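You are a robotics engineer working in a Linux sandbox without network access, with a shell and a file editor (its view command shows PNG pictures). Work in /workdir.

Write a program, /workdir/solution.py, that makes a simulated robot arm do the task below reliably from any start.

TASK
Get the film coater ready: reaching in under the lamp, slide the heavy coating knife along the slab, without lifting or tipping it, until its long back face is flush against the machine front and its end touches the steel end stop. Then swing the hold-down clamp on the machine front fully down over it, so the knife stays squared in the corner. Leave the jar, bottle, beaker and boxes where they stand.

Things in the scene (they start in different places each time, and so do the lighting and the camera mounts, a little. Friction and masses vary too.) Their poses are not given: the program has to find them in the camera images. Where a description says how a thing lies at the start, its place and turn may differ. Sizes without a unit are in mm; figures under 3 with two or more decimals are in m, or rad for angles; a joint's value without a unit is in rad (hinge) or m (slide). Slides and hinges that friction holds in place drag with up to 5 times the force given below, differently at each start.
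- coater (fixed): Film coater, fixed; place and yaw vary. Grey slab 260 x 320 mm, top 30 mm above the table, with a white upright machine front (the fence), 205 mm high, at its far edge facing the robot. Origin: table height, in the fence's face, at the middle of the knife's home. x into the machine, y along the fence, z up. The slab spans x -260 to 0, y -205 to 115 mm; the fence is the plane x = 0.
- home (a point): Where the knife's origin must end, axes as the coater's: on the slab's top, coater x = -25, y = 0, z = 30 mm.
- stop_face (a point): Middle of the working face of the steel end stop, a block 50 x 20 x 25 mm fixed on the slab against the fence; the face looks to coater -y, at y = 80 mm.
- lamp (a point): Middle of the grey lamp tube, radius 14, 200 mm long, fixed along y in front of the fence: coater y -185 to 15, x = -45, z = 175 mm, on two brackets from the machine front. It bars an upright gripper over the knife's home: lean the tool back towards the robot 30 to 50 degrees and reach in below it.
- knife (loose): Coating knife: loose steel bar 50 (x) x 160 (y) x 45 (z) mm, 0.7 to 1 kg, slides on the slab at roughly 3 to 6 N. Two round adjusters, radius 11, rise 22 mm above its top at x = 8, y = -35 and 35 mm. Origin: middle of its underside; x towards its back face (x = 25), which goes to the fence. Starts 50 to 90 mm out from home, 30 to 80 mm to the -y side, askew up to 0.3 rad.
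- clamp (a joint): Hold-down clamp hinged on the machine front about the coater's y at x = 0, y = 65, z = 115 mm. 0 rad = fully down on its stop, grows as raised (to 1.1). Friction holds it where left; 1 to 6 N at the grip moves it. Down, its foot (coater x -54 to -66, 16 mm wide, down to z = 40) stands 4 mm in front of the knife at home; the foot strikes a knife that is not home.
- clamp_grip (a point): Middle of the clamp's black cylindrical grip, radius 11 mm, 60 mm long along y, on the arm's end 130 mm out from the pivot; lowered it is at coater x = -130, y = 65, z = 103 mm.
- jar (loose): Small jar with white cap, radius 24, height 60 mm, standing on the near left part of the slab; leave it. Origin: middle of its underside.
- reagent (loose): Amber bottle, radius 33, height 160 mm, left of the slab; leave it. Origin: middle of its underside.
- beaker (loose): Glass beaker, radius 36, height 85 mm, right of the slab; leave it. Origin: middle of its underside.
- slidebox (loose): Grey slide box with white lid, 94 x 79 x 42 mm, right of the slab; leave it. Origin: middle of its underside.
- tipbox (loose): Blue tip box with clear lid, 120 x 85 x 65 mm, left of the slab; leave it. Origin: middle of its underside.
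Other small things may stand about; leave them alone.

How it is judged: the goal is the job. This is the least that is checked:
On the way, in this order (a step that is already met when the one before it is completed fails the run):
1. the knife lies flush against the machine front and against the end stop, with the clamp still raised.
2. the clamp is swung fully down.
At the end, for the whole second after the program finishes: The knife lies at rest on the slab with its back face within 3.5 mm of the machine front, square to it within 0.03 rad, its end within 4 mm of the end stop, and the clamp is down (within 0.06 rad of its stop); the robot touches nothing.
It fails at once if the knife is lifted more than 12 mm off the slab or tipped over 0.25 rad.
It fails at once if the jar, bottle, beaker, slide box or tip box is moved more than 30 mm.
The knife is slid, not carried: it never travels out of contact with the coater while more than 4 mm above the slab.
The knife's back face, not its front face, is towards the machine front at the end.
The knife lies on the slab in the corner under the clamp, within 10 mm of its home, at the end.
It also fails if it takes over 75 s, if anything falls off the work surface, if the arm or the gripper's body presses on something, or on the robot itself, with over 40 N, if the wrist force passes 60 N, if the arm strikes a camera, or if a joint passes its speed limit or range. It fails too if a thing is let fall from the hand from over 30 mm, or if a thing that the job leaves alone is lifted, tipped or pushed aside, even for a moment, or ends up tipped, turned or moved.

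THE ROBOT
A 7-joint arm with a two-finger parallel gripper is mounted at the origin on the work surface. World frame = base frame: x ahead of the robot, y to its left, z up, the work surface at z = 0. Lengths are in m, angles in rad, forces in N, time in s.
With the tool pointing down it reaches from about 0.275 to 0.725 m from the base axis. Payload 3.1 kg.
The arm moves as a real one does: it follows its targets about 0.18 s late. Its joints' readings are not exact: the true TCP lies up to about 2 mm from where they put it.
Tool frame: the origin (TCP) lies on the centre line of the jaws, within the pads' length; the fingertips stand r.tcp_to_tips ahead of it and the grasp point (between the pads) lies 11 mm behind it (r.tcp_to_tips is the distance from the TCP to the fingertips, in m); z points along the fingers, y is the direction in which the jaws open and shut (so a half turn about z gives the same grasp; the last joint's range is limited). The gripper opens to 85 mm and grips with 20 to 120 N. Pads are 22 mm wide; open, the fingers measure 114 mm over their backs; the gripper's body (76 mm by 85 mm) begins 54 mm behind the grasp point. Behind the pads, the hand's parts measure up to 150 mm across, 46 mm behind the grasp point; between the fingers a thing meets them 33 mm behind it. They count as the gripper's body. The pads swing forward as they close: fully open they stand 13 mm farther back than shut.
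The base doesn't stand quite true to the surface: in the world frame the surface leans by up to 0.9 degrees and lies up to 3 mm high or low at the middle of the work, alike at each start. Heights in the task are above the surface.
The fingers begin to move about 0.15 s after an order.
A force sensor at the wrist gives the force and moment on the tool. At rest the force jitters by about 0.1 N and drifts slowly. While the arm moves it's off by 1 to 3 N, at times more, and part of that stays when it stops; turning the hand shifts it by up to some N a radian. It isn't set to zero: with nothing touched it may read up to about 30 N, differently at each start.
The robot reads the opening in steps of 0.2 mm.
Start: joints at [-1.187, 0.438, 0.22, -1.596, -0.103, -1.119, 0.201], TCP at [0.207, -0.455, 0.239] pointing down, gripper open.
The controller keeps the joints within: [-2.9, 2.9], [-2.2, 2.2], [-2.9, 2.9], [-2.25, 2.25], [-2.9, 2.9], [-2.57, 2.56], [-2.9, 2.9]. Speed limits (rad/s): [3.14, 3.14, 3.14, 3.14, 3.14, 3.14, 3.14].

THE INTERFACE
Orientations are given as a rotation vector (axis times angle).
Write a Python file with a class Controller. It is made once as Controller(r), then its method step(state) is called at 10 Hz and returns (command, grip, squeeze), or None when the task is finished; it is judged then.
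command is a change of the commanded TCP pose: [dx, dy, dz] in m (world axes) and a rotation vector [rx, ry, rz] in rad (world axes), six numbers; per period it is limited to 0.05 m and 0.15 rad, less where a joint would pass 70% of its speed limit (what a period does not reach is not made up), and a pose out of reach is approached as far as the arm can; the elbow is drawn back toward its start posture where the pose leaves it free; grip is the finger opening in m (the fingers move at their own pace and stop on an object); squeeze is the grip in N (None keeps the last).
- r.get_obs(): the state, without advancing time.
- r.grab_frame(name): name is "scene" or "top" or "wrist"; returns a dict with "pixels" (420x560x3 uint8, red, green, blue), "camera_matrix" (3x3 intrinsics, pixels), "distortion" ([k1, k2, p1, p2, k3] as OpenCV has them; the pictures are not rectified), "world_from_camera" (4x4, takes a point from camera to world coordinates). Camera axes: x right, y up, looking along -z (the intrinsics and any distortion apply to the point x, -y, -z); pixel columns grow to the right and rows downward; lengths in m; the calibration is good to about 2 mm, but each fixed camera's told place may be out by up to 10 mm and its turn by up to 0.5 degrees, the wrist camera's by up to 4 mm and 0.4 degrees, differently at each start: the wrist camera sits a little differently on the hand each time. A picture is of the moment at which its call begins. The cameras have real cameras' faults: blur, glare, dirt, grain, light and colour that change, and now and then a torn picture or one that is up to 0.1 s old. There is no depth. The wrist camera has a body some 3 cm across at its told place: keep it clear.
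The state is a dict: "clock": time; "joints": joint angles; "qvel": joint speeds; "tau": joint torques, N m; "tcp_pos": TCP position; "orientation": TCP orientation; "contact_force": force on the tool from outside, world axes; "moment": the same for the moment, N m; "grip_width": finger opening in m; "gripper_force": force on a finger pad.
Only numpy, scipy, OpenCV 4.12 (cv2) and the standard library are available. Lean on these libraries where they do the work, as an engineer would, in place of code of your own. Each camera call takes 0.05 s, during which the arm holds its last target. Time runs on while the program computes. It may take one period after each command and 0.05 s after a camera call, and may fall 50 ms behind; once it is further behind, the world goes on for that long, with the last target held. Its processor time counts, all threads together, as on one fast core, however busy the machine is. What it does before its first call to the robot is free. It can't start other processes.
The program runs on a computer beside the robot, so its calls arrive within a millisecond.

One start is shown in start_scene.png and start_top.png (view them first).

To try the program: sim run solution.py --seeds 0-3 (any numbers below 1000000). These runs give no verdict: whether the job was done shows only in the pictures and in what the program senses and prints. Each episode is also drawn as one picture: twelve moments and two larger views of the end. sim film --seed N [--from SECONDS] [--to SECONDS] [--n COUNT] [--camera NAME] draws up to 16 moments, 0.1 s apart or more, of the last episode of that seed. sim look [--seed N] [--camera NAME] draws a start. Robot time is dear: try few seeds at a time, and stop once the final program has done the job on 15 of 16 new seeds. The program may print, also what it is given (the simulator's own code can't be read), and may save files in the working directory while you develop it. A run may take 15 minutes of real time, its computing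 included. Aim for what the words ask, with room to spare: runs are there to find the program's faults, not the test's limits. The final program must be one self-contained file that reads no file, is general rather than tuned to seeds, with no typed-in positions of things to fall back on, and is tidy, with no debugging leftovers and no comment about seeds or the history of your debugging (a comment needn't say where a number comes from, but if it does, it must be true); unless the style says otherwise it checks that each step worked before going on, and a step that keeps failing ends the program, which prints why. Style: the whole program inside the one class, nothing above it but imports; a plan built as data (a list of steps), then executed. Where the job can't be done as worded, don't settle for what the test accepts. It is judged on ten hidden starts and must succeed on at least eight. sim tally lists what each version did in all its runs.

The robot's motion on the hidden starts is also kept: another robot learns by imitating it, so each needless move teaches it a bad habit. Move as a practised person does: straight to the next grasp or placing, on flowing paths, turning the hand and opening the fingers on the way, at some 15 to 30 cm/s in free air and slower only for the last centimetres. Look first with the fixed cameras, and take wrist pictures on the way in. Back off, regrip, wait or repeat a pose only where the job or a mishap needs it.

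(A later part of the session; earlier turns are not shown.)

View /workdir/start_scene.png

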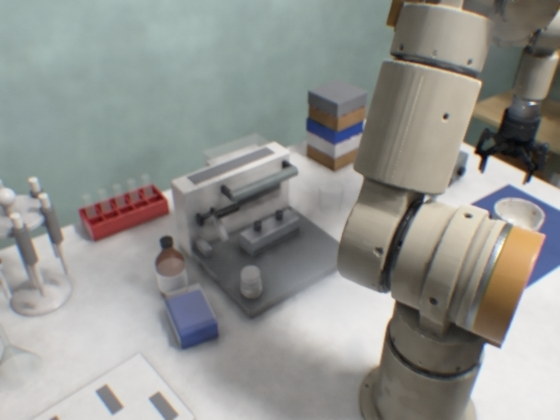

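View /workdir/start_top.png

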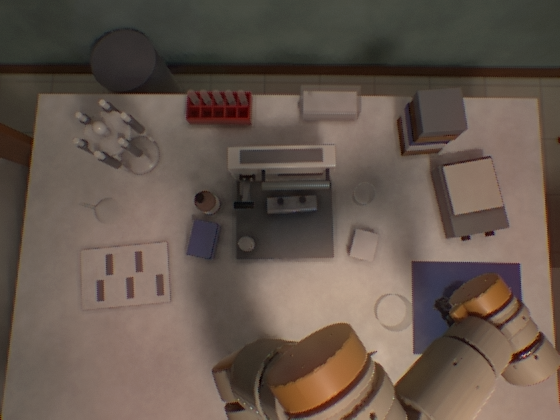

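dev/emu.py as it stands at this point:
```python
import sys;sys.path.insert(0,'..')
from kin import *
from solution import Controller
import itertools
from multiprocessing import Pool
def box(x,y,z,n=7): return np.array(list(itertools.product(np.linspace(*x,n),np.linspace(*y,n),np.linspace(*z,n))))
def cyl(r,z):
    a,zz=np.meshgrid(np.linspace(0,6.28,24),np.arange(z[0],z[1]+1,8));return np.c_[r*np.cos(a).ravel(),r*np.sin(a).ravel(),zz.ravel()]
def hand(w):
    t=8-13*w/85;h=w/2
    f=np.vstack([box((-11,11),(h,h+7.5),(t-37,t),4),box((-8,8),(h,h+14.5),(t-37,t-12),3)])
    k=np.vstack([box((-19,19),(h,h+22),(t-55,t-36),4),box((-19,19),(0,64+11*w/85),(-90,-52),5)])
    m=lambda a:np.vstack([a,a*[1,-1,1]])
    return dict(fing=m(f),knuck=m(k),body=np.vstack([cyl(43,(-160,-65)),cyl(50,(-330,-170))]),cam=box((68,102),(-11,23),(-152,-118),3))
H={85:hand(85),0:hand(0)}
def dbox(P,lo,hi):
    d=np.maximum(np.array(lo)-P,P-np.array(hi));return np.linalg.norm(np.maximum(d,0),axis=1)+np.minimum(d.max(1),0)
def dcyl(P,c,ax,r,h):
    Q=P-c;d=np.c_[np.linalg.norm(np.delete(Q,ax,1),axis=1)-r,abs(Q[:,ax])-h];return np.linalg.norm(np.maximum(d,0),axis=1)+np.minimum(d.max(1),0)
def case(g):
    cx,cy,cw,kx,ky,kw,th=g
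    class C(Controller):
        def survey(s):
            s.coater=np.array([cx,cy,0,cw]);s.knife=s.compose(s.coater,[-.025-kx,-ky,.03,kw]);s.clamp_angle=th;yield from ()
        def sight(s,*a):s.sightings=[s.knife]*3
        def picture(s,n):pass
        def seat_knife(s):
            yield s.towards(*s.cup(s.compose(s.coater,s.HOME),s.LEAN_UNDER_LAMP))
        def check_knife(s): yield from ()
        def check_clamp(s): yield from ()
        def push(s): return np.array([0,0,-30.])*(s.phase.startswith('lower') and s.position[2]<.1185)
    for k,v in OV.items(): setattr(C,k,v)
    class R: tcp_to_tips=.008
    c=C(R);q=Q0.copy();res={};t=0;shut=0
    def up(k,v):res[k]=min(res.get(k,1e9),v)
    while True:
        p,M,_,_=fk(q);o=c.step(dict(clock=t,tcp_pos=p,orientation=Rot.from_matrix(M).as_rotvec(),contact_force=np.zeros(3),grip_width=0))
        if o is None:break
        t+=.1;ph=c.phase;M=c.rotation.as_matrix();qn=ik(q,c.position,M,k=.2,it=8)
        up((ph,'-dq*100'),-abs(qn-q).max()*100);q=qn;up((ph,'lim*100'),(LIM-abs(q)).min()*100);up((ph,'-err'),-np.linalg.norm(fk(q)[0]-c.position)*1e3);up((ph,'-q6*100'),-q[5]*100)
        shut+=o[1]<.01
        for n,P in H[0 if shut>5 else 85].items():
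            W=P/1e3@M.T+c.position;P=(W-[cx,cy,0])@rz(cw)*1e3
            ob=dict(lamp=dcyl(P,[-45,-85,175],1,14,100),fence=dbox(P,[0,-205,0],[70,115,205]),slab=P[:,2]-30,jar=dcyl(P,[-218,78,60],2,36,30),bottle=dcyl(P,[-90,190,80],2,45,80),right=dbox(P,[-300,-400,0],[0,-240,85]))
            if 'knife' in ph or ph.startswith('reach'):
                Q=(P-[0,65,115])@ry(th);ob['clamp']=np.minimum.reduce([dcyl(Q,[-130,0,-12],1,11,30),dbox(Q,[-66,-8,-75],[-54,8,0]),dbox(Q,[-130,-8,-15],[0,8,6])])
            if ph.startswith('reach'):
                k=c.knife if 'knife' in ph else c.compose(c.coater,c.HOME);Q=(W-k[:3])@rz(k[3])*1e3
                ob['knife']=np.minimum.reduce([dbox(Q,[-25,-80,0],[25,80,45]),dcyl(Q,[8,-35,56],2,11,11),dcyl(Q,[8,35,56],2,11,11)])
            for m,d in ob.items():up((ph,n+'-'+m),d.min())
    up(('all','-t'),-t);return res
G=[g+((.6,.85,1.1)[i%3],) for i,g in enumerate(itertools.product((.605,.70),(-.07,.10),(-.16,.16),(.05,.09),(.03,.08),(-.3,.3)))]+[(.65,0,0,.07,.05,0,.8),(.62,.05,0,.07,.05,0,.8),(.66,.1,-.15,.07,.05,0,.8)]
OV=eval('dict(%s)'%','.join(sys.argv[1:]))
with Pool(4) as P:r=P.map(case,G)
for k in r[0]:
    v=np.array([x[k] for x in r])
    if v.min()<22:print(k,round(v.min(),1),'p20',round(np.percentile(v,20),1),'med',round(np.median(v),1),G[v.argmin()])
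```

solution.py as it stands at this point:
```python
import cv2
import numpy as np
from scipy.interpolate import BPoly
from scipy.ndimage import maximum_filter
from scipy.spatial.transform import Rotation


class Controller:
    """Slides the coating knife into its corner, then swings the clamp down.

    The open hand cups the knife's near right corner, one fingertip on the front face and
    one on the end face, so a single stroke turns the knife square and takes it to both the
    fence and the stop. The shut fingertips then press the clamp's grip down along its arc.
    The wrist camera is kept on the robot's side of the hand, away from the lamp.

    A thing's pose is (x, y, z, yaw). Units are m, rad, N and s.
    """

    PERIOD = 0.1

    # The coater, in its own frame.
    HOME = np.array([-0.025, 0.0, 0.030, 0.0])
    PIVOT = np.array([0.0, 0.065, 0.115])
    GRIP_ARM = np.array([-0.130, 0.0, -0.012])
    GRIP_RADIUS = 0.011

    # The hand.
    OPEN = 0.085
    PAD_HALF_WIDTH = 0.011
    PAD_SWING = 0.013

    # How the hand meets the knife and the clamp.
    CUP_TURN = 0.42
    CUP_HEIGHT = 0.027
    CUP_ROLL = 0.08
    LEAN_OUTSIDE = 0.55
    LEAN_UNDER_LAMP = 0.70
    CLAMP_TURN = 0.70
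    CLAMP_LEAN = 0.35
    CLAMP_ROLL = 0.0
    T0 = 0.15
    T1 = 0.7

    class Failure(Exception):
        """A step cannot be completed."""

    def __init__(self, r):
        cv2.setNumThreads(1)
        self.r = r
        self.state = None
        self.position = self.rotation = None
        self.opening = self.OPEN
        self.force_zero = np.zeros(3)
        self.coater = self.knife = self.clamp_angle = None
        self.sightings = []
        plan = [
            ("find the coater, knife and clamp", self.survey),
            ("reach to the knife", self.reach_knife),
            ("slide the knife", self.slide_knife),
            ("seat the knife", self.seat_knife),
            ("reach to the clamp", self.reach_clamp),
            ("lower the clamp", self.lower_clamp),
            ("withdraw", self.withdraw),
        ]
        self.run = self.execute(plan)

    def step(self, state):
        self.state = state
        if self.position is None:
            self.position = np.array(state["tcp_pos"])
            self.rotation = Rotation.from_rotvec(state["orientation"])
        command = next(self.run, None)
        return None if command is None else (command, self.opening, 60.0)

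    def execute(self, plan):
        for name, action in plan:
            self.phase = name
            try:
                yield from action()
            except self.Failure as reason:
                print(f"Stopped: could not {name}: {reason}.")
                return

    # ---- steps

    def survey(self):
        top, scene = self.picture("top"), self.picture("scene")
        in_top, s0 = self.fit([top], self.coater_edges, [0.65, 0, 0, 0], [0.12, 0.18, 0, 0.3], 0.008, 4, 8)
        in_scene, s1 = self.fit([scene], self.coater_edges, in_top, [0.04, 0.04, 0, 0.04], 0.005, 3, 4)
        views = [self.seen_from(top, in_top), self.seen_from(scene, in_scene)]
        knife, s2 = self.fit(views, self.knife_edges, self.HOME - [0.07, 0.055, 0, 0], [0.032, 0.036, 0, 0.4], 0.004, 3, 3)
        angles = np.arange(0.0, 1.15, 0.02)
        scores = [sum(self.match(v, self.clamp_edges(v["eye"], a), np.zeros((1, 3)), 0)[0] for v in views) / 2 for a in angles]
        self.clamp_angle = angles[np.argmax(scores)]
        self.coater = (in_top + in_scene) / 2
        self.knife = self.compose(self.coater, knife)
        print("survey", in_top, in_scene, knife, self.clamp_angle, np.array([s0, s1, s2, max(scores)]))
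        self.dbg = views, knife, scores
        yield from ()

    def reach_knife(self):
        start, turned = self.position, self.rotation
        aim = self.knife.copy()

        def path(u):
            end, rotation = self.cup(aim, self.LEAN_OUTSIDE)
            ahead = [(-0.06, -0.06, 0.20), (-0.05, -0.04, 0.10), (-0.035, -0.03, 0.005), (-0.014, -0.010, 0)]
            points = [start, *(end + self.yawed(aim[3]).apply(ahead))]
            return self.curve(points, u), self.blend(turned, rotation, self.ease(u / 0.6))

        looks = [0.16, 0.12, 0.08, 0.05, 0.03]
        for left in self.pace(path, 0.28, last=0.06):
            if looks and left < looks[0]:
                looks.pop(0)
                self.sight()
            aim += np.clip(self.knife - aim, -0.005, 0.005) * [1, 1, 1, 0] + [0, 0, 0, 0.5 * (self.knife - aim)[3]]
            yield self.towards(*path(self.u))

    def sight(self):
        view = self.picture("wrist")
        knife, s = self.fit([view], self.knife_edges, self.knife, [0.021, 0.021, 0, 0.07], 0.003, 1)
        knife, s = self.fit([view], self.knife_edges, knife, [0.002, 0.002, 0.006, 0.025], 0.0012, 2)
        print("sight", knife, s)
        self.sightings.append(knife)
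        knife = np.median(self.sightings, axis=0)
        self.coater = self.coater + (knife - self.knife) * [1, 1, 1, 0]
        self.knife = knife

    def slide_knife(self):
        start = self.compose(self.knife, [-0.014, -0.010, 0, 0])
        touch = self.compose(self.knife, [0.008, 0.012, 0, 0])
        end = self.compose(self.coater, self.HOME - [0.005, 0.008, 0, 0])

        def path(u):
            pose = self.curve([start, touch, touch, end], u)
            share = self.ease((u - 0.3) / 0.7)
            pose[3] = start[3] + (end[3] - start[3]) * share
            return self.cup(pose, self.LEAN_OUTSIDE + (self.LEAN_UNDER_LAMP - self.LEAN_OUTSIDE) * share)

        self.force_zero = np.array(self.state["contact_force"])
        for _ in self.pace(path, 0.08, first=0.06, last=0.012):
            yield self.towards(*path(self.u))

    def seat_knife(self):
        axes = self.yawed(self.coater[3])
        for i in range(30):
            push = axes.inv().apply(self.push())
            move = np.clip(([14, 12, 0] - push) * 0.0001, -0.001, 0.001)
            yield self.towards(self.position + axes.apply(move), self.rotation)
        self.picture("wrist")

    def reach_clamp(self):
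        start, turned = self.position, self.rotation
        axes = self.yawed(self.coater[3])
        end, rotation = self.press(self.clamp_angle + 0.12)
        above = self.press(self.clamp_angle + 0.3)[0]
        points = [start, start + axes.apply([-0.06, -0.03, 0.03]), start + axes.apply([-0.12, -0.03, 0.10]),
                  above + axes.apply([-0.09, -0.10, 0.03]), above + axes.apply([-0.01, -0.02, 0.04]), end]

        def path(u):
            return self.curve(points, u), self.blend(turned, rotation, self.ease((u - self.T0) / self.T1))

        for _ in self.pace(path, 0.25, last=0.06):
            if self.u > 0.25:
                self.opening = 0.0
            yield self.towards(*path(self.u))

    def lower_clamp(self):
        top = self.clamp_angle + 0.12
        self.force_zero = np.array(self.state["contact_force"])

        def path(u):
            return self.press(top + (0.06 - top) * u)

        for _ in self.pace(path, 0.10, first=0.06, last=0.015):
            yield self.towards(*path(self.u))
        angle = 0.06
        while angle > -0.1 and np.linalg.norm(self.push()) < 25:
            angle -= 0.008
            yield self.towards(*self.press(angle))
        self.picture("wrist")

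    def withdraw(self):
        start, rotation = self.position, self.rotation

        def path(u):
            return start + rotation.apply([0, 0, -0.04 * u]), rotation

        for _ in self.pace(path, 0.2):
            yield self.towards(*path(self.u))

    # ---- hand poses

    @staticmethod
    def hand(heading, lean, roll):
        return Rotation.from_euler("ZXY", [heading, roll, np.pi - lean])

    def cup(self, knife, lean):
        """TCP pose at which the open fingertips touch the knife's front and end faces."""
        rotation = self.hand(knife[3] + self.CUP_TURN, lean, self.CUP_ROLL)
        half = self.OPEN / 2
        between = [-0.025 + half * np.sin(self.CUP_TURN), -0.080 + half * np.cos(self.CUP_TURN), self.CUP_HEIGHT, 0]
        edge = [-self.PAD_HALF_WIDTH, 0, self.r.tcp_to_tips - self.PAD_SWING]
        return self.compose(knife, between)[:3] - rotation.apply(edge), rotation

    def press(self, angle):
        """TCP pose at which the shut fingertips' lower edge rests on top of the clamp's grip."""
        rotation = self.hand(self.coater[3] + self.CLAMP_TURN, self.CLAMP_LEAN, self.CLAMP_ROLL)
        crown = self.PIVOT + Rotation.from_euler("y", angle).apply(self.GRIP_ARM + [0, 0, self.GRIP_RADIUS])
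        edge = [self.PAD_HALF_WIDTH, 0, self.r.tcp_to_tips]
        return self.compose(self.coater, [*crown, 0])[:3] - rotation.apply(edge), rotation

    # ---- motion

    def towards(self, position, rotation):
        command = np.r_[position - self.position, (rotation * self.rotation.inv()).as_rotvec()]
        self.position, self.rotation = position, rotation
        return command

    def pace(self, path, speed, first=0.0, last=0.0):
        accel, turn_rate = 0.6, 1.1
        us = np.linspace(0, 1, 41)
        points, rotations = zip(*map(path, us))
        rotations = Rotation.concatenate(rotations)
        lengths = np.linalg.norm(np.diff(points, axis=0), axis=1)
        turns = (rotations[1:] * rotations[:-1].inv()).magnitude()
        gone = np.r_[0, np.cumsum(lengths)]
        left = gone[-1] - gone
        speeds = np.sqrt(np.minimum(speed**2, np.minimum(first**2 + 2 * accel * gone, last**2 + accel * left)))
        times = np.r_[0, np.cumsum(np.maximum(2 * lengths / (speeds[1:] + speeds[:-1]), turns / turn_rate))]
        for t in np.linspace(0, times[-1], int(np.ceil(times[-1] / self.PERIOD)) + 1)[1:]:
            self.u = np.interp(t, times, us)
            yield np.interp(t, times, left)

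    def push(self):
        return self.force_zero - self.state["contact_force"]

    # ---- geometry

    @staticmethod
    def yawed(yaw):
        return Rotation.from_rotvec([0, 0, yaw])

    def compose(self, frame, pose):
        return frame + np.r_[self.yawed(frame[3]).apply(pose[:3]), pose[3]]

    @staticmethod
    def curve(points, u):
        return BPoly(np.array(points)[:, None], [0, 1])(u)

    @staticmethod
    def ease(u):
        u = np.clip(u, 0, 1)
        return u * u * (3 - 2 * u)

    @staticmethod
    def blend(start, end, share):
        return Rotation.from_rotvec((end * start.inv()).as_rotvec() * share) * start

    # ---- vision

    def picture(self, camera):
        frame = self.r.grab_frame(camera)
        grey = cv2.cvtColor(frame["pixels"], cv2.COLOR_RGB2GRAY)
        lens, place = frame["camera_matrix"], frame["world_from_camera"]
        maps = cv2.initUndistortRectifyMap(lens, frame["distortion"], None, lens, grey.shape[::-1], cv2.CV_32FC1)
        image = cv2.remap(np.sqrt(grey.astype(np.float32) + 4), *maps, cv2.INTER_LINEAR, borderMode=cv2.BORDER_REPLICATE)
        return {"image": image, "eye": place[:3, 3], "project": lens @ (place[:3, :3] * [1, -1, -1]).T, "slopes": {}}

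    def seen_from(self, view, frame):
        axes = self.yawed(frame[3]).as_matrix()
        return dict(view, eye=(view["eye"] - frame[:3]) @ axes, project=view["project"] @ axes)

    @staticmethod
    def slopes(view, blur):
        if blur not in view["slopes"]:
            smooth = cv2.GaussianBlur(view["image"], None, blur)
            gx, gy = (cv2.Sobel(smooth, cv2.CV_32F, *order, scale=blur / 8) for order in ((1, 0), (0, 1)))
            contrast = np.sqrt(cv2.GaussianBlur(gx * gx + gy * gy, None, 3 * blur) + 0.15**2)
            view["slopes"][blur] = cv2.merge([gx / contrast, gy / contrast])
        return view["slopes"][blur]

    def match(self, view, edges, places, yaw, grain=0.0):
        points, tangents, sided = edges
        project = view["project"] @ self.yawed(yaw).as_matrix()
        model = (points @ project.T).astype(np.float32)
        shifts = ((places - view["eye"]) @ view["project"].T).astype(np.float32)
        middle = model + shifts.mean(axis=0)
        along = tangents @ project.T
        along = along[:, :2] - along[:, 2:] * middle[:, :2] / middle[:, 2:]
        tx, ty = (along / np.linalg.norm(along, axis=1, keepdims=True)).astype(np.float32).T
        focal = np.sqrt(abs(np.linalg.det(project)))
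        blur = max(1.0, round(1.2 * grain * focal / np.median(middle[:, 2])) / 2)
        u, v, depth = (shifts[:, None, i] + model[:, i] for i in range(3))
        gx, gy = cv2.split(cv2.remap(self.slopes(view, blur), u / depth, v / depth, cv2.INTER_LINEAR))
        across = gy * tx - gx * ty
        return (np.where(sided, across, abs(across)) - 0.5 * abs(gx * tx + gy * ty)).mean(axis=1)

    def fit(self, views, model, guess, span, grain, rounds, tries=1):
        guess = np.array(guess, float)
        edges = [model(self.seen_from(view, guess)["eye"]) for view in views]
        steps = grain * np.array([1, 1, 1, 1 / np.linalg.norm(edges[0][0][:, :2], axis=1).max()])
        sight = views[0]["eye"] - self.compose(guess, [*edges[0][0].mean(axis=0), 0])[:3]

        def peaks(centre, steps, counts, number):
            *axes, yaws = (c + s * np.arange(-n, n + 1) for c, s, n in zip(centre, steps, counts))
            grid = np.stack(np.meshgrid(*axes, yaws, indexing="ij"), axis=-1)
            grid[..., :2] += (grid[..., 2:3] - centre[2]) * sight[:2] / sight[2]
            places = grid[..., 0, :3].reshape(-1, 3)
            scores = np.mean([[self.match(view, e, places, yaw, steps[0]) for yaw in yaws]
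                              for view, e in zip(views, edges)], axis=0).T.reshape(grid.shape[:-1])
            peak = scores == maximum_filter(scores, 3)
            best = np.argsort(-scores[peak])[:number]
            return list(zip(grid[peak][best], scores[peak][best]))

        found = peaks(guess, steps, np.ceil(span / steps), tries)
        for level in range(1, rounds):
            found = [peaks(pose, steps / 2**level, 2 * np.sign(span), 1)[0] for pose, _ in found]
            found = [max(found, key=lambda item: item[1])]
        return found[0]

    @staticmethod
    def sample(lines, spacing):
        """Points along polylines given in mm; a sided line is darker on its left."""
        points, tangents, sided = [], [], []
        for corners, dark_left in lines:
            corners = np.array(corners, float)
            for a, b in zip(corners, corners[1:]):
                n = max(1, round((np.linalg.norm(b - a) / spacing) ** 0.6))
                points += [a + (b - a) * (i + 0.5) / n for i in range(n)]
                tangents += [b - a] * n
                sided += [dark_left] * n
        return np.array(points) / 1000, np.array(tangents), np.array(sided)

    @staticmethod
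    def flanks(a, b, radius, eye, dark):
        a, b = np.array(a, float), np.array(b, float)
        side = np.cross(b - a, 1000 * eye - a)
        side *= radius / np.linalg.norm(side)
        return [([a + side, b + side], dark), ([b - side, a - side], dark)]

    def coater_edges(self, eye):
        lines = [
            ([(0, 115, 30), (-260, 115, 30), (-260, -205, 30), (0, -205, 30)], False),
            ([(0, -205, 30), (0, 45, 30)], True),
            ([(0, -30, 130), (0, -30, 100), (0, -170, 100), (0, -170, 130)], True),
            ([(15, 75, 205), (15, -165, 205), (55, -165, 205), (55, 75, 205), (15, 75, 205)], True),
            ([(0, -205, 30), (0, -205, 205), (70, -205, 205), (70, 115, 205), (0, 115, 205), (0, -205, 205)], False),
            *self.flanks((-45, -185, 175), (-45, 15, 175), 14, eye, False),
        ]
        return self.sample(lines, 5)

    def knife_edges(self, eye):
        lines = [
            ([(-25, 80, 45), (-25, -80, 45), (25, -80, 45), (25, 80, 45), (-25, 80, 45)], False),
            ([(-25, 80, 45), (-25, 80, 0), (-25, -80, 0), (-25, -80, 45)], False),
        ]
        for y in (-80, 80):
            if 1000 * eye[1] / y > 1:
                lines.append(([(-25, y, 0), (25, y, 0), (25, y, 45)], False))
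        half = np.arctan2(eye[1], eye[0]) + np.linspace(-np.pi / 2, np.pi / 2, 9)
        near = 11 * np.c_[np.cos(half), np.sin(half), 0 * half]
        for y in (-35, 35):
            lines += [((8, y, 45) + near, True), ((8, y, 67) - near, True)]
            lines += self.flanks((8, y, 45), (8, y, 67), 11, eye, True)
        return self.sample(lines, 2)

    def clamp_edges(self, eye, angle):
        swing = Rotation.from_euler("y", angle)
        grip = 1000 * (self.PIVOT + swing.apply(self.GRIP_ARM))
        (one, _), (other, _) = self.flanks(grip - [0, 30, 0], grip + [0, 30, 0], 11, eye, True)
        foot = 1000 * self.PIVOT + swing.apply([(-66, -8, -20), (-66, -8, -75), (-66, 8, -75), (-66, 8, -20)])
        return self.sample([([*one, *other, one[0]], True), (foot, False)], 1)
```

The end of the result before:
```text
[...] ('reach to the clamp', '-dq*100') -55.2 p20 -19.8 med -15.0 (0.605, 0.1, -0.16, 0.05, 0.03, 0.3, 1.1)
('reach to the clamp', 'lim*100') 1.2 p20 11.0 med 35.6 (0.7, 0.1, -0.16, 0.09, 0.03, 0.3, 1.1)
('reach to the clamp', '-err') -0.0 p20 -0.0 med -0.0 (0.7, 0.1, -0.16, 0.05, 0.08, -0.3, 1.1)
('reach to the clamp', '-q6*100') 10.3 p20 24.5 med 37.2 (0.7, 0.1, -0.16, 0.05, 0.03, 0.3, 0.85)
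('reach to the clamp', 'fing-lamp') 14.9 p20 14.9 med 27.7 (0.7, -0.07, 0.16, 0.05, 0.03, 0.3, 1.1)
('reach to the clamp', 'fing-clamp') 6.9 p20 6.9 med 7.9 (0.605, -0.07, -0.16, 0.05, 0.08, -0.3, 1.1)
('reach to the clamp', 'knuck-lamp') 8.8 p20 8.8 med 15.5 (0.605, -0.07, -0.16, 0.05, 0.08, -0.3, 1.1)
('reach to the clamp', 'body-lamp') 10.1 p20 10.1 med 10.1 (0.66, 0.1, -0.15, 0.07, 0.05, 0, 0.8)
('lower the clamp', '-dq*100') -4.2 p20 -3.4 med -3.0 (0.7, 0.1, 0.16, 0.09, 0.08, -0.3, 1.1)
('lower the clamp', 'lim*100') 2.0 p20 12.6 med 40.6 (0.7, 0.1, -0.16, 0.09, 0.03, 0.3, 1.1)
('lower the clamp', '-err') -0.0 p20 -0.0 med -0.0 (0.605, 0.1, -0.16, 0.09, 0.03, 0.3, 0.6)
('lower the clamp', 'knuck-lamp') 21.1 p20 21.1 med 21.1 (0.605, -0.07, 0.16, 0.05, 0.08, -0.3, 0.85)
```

```bash
cd /workdir; python3 - <<'E'
s=open('solution.py').read()
s=s.replace("self.blend(turned, rotation, self.ease(u / 0.6))","self.blend(turned, rotation, self.ease(u / np.array(self.A)))")
s=s.replace("self.ease((u - self.T0) / self.T1)","self.ease((u - np.array(self.T0)) / self.T1)")
s=s.replace("    T0 = 0.15\n    T1 = 0.7\n","    T0 = [0.03, 0.03, 0.2]\n    T1 = [0.5, 0.4, 0.7]\n    A = [0.75, 0.5, 0.45]\n")
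s=s.replace('''        return Rotation.from_rotvec((end * start.inv()).as_rotvec() * share) * start
''','''        start, end = (np.mod(r.as_euler("ZXY") + 1.5, 2 * np.pi) - 1.5 for r in (start, end))
        return Rotation.from_euler("ZXY", start + (end - start) * share)
''')
open('solution.py','w').write(s)
e=open('dev/emu.py').read()
e=e.replace("OV=eval","G=[tuple(g) for g in np.random.default_rng(0).uniform([.605,-.07,-.16,.05,.03,-.3,.6],[.70,.10,.16,.09,.08,.3,1.1],(160,7)).round(3).tolist()]\nOV=eval").replace("'p20',round(np.percentile(v,20),1)","'p5',round(np.percentile(v,5),1)")
open('dev/emu.py','w').write(e)
E
cd dev; export OMP_NUM_THREADS=1; for o in "LEAN_OUTSIDE=.7 CUP_ROLL=.1 CLAMP_ROLL=.2" "LEAN_OUTSIDE=.58 LEAN_UNDER_LAMP=.72 CUP_ROLL=.1 CLAMP_ROLL=.2"; do echo == $o; python3 emu.py $o | grep -vE "withdraw"; done
```

```text
== LEAN_OUTSIDE=.7 CUP_ROLL=.1 CLAMP_ROLL=.2
('reach to the knife', '-dq*100') -35.3 p5 -31.5 med -13.6 (0.658, 0.076, -0.135, 0.065, 0.038, -0.072, 0.607)
('reach to the knife', 'lim*100') 0.0 p5 4.0 med 30.5 (0.636, 0.09, -0.096, 0.07, 0.031, -0.202, 1.042)
('reach to the knife', '-err') -38.7 p5 -0.0 med -0.0 (0.621, 0.067, -0.153, 0.065, 0.054, -0.17, 0.778)
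('reach to the knife', 'fing-slab') 7.9 p5 7.9 med 7.9 (0.668, 0.057, -0.108, 0.078, 0.048, 0.249, 0.976)
('reach to the knife', 'fing-knife') 9.8 p5 9.8 med 9.8 (0.674, -0.04, 0.116, 0.072, 0.045, -0.046, 0.614)
('reach to the knife', 'knuck-right') 0.8 p5 5.3 med 28.7 (0.606, 0.012, -0.102, 0.089, 0.075, 0.276, 0.902)
('reach to the knife', 'cam-right') -7.5 p5 0.5 med 41.0 (0.606, 0.012, -0.102, 0.089, 0.075, 0.276, 0.902)
('slide the knife', '-dq*100') -19.1 p5 -12.2 med -5.3 (0.632, 0.061, -0.154, 0.055, 0.043, 0.222, 0.761)
('slide the knife', 'lim*100') 1.8 p5 13.2 med 32.1 (0.621, 0.067, -0.153, 0.065, 0.054, -0.17, 0.778)
('slide the knife', '-err') -0.0 p5 -0.0 med -0.0 (0.632, 0.061, -0.154, 0.055, 0.043, 0.222, 0.761)
('slide the knife', '-q6*100') 14.8 p5 19.6 med 32.7 (0.679, 0.078, -0.059, 0.07, 0.06, 0.133, 0.674)
('slide the knife', 'fing-fence') 17.4 p5 17.4 med 17.4 (0.675, 0.018, -0.012, 0.061, 0.041, 0.117, 0.948)
('slide the knife', 'fing-slab') 7.9 p5 7.9 med 7.9 (0.688, 0.032, 0.093, 0.057, 0.046, -0.074, 0.847)
('slide the knife', 'knuck-right') 10.2 p5 14.9 med 38.8 (0.63, 0.071, -0.105, 0.073, 0.078, 0.13, 1.09)
('slide the knife', 'body-lamp') 17.8 p5 17.8 med 17.8 (0.656, -0.051, -0.03, 0.05, 0.067, 0.211, 0.669)
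('slide the knife', 'cam-right') -2.6 p5 11.2 med 51.2 (0.606, 0.012, -0.102, 0.089, 0.075, 0.276, 0.902)
('seat the knife', '-dq*100') -3.9 p5 -2.8 med -1.9 (0.684, 0.064, -0.083, 0.085, 0.033, -0.098, 0.675)
('seat the knife', '-err') -0.0 p5 -0.0 med -0.0 (0.684, 0.064, -0.083, 0.085, 0.033, -0.098, 0.675)
('seat the knife', '-q6*100') 13.4 p5 18.5 med 31.9 (0.679, 0.078, -0.059, 0.07, 0.06, 0.133, 0.674)
('seat the knife', 'fing-fence') 12.4 p5 12.4 med 12.4 (0.656, 0.005, 0.138, 0.052, 0.067, 0.069, 0.614)
('seat the knife', 'fing-slab') 7.9 p5 7.9 med 7.9 (0.7, 0.091, -0.013, 0.08, 0.055, 0.018, 0.993)
('seat the knife', 'knuck-fence') 20.8 p5 20.8 med 20.8 (0.686, 0.041, -0.072, 0.08, 0.052, 0.29, 0.814)
('seat the knife', 'body-lamp') 13.8 p5 13.8 med 13.8 (0.66, -0.019, 0.055, 0.058, 0.077, -0.081, 0.653)
('reach to the clamp', '-dq*100') -30.8 p5 -21.6 med -13.0 (0.631, 0.089, -0.152, 0.057, 0.042, 0.139, 0.863)
('reach to the clamp', 'lim*100') 15.8 p5 20.8 med 39.7 (0.621, 0.067, -0.153, 0.065, 0.054, -0.17, 0.778)
('reach to the clamp', '-err') -0.0 p5 -0.0 med -0.0 (0.621, 0.067, -0.153, 0.065, 0.054, -0.17, 0.778)
('reach to the clamp', '-q6*100') 13.4 p5 18.5 med 32.3 (0.679, 0.078, -0.059, 0.07, 0.06, 0.133, 0.674)
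('reach to the clamp', 'fing-lamp') 13.4 p5 13.8 med 24.9 (0.666, 0.034, -0.136, 0.06, 0.059, -0.063, 1.096)
('reach to the clamp', 'fing-fence') 16.4 p5 16.4 med 16.5 (0.632, 0.054, 0.022, 0.086, 0.052, -0.056, 0.753)
('reach to the clamp', 'fing-slab') 10.0 p5 10.0 med 10.1 (0.632, 0.054, 0.022, 0.086, 0.052, -0.056, 0.753)
('reach to the clamp', 'fing-clamp') 5.7 p5 5.8 med 6.9 (0.666, 0.034, -0.136, 0.06, 0.059, -0.063, 1.096)
('reach to the clamp', 'fing-knife') 1.8 p5 1.8 med 1.8 (0.632, 0.054, 0.022, 0.086, 0.052, -0.056, 0.753)
('reach to the clamp', 'knuck-lamp') 16.2 p5 16.4 med 22.4 (0.666, 0.034, -0.136, 0.06, 0.059, -0.063, 1.096)
('reach to the clamp', 'knuck-knife') 15.5 p5 15.5 med 15.6 (0.632, 0.054, 0.022, 0.086, 0.052, -0.056, 0.753)
('reach to the clamp', 'body-lamp') 15.8 p5 15.8 med 15.8 (0.632, 0.054, 0.022, 0.086, 0.052, -0.056, 0.753)
('lower the clamp', '-dq*100') -4.0 p5 -3.7 med -3.1 (0.697, -0.067, 0.116, 0.089, 0.078, -0.211, 1.086)
('lower the clamp', 'lim*100') 20.3 p5 27.5 med 47.0 (0.631, 0.089, -0.152, 0.057, 0.042, 0.139, 0.863)
('lower the clamp', '-err') -0.0 p5 -0.0 med -0.0 (0.631, 0.089, -0.152, 0.057, 0.042, 0.139, 0.863)
('lower the clamp', 'knuck-lamp') 16.0 p5 16.0 med 16.0 (0.617, -0.049, 0.131, 0.066, 0.071, 0.237, 0.713)
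('all', '-t') -10.5 p5 -10.4 med -9.8 (0.697, -0.067, 0.116, 0.089, 0.078, -0.211, 1.086)
== LEAN_OUTSIDE=.58 LEAN_UNDER_LAMP=.72 CUP_ROLL=.1 CLAMP_ROLL=.2
('reach to the knife', '-dq*100') -44.1 p5 -24.6 med -11.6 (0.665, 0.082, -0.106, 0.056, 0.036, -0.254, 0.867)
('reach to the knife', 'lim*100') 0.1 p5 10.1 med 37.2 (0.621, 0.067, -0.153, 0.065, 0.054, -0.17, 0.778)
('reach to the knife', '-err') -0.0 p5 -0.0 med -0.0 (0.665, 0.082, -0.106, 0.056, 0.036, -0.254, 0.867)
('reach to the knife', '-q6*100') 15.0 p5 19.3 med 41.6 (0.699, 0.063, -0.005, 0.067, 0.074, -0.248, 0.954)
('reach to the knife', 'fing-slab') 10.0 p5 10.0 med 10.0 (0.684, 0.064, -0.083, 0.085, 0.033, -0.098, 0.675)
('reach to the knife', 'fing-knife') 9.8 p5 9.8 med 9.8 (0.66, -0.037, 0.008, 0.071, 0.034, 0.289, 0.886)
('reach to the knife', 'knuck-lamp') 21.2 p5 32.3 med 71.8 (0.606, -0.051, -0.108, 0.064, 0.031, 0.258, 0.72)
('reach to the knife', 'knuck-right') 5.6 p5 9.1 med 32.4 (0.63, 0.071, -0.105, 0.073, 0.078, 0.13, 1.09)
('reach to the knife', 'knuck-knife') 21.9 p5 21.9 med 21.9 (0.614, -0.029, 0.097, 0.084, 0.049, 0.189, 0.739)
('reach to the knife', 'cam-right') 3.3 p5 10.1 med 48.3 (0.606, 0.012, -0.102, 0.089, 0.075, 0.276, 0.902)
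('slide the knife', '-dq*100') -39.1 p5 -16.4 med -6.0 (0.632, 0.061, -0.154, 0.055, 0.043, 0.222, 0.761)
('slide the knife', 'lim*100') 12.0 p5 17.4 med 36.7 (0.621, 0.067, -0.153, 0.065, 0.054, -0.17, 0.778)
('slide the knife', '-err') -0.0 p5 -0.0 med -0.0 (0.632, 0.061, -0.154, 0.055, 0.043, 0.222, 0.761)
('slide the knife', '-q6*100') 14.4 p5 16.1 med 29.2 (0.679, 0.078, -0.059, 0.07, 0.06, 0.133, 0.674)
('slide the knife', 'fing-fence') 17.4 p5 17.4 med 17.4 (0.651, 0.098, -0.101, 0.089, 0.07, -0.011, 1.007)
('slide the knife', 'fing-slab') 7.6 p5 7.6 med 7.6 (0.666, -0.024, -0.147, 0.051, 0.071, 0.248, 0.903)
('slide the knife', 'knuck-right') 15.6 p5 20.4 med 43.1 (0.63, 0.071, -0.105, 0.073, 0.078, 0.13, 1.09)
('slide the knife', 'body-lamp') 19.9 p5 19.9 med 19.9 (0.656, -0.051, -0.03, 0.05, 0.067, 0.211, 0.669)
('slide the knife', 'cam-right') 6.3 p5 20.0 med 58.4 (0.606, 0.012, -0.102, 0.089, 0.075, 0.276, 0.902)
('seat the knife', '-dq*100') -3.0 p5 -2.4 med -1.8 (0.625, 0.074, 0.032, 0.056, 0.048, 0.215, 0.834)
('seat the knife', '-err') -0.0 p5 -0.0 med -0.0 (0.625, 0.074, 0.032, 0.056, 0.048, 0.215, 0.834)
('seat the knife', '-q6*100') 15.9 p5 18.9 med 32.5 (0.686, 0.041, -0.072, 0.08, 0.052, 0.29, 0.814)
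('seat the knife', 'fing-fence') 12.4 p5 12.4 med 12.4 (0.651, 0.098, -0.101, 0.089, 0.07, -0.011, 1.007)
('seat the knife', 'fing-slab') 7.6 p5 7.6 med 7.6 (0.666, -0.024, -0.147, 0.051, 0.071, 0.248, 0.903)
('seat the knife', 'knuck-fence') 21.4 p5 21.4 med 21.4 (0.634, 0.025, 0.095, 0.068, 0.032, -0.187, 0.645)
('seat the knife', 'body-lamp') 15.8 p5 15.8 med 15.8 (0.691, -0.012, -0.084, 0.083, 0.059, -0.014, 0.728)
('reach to the clamp', '-dq*100') -30.7 p5 -23.5 med -13.6 (0.631, 0.089, -0.152, 0.057, 0.042, 0.139, 0.863)
('reach to the clamp', 'lim*100') 15.1 p5 20.4 med 38.3 (0.621, 0.067, -0.153, 0.065, 0.054, -0.17, 0.778)
('reach to the clamp', '-err') -0.0 p5 -0.0 med -0.0 (0.621, 0.067, -0.153, 0.065, 0.054, -0.17, 0.778)
('reach to the clamp', '-q6*100') 16.1 p5 20.3 med 32.7 (0.686, 0.041, -0.072, 0.08, 0.052, 0.29, 0.814)
('reach to the clamp', 'fing-lamp') 13.4 p5 13.8 med 24.8 (0.666, 0.034, -0.136, 0.06, 0.059, -0.063, 1.096)
('reach to the clamp', 'fing-fence') 16.4 p5 16.4 med 16.5 (0.632, 0.054, 0.022, 0.086, 0.052, -0.056, 0.753)
('reach to the clamp', 'fing-slab') 9.7 p5 9.7 med 9.7 (0.632, 0.054, 0.022, 0.086, 0.052, -0.056, 0.753)
('reach to the clamp', 'fing-clamp') 5.7 p5 5.8 med 6.9 (0.666, 0.034, -0.136, 0.06, 0.059, -0.063, 1.096)
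('reach to the clamp', 'fing-knife') 1.8 p5 1.8 med 1.8 (0.632, 0.054, 0.022, 0.086, 0.052, -0.056, 0.753)
('reach to the clamp', 'knuck-lamp') 16.9 p5 17.2 med 23.2 (0.666, 0.034, -0.136, 0.06, 0.059, -0.063, 1.096)
('reach to the clamp', 'knuck-knife') 15.5 p5 15.5 med 15.6 (0.632, 0.054, 0.022, 0.086, 0.052, -0.056, 0.753)
('reach to the clamp', 'body-lamp') 17.8 p5 17.8 med 17.9 (0.632, 0.054, 0.022, 0.086, 0.052, -0.056, 0.753)
('lower the clamp', '-dq*100') -4.0 p5 -3.7 med -3.1 (0.697, -0.067, 0.116, 0.089, 0.078, -0.211, 1.086)
('lower the clamp', 'lim*100') 20.2 p5 27.4 med 47.0 (0.631, 0.089, -0.152, 0.057, 0.042, 0.139, 0.863)
('lower the clamp', '-err') -0.0 p5 -0.0 med -0.0 (0.631, 0.089, -0.152, 0.057, 0.042, 0.139, 0.863)
('lower the clamp', 'knuck-lamp') 16.0 p5 16.0 med 16.0 (0.617, -0.049, 0.131, 0.066, 0.071, 0.237, 0.713)
('all', '-t') -10.6 p5 -10.3 med -9.8 (0.666, -0.036, -0.149, 0.089, 0.071, -0.226, 1.024)
```

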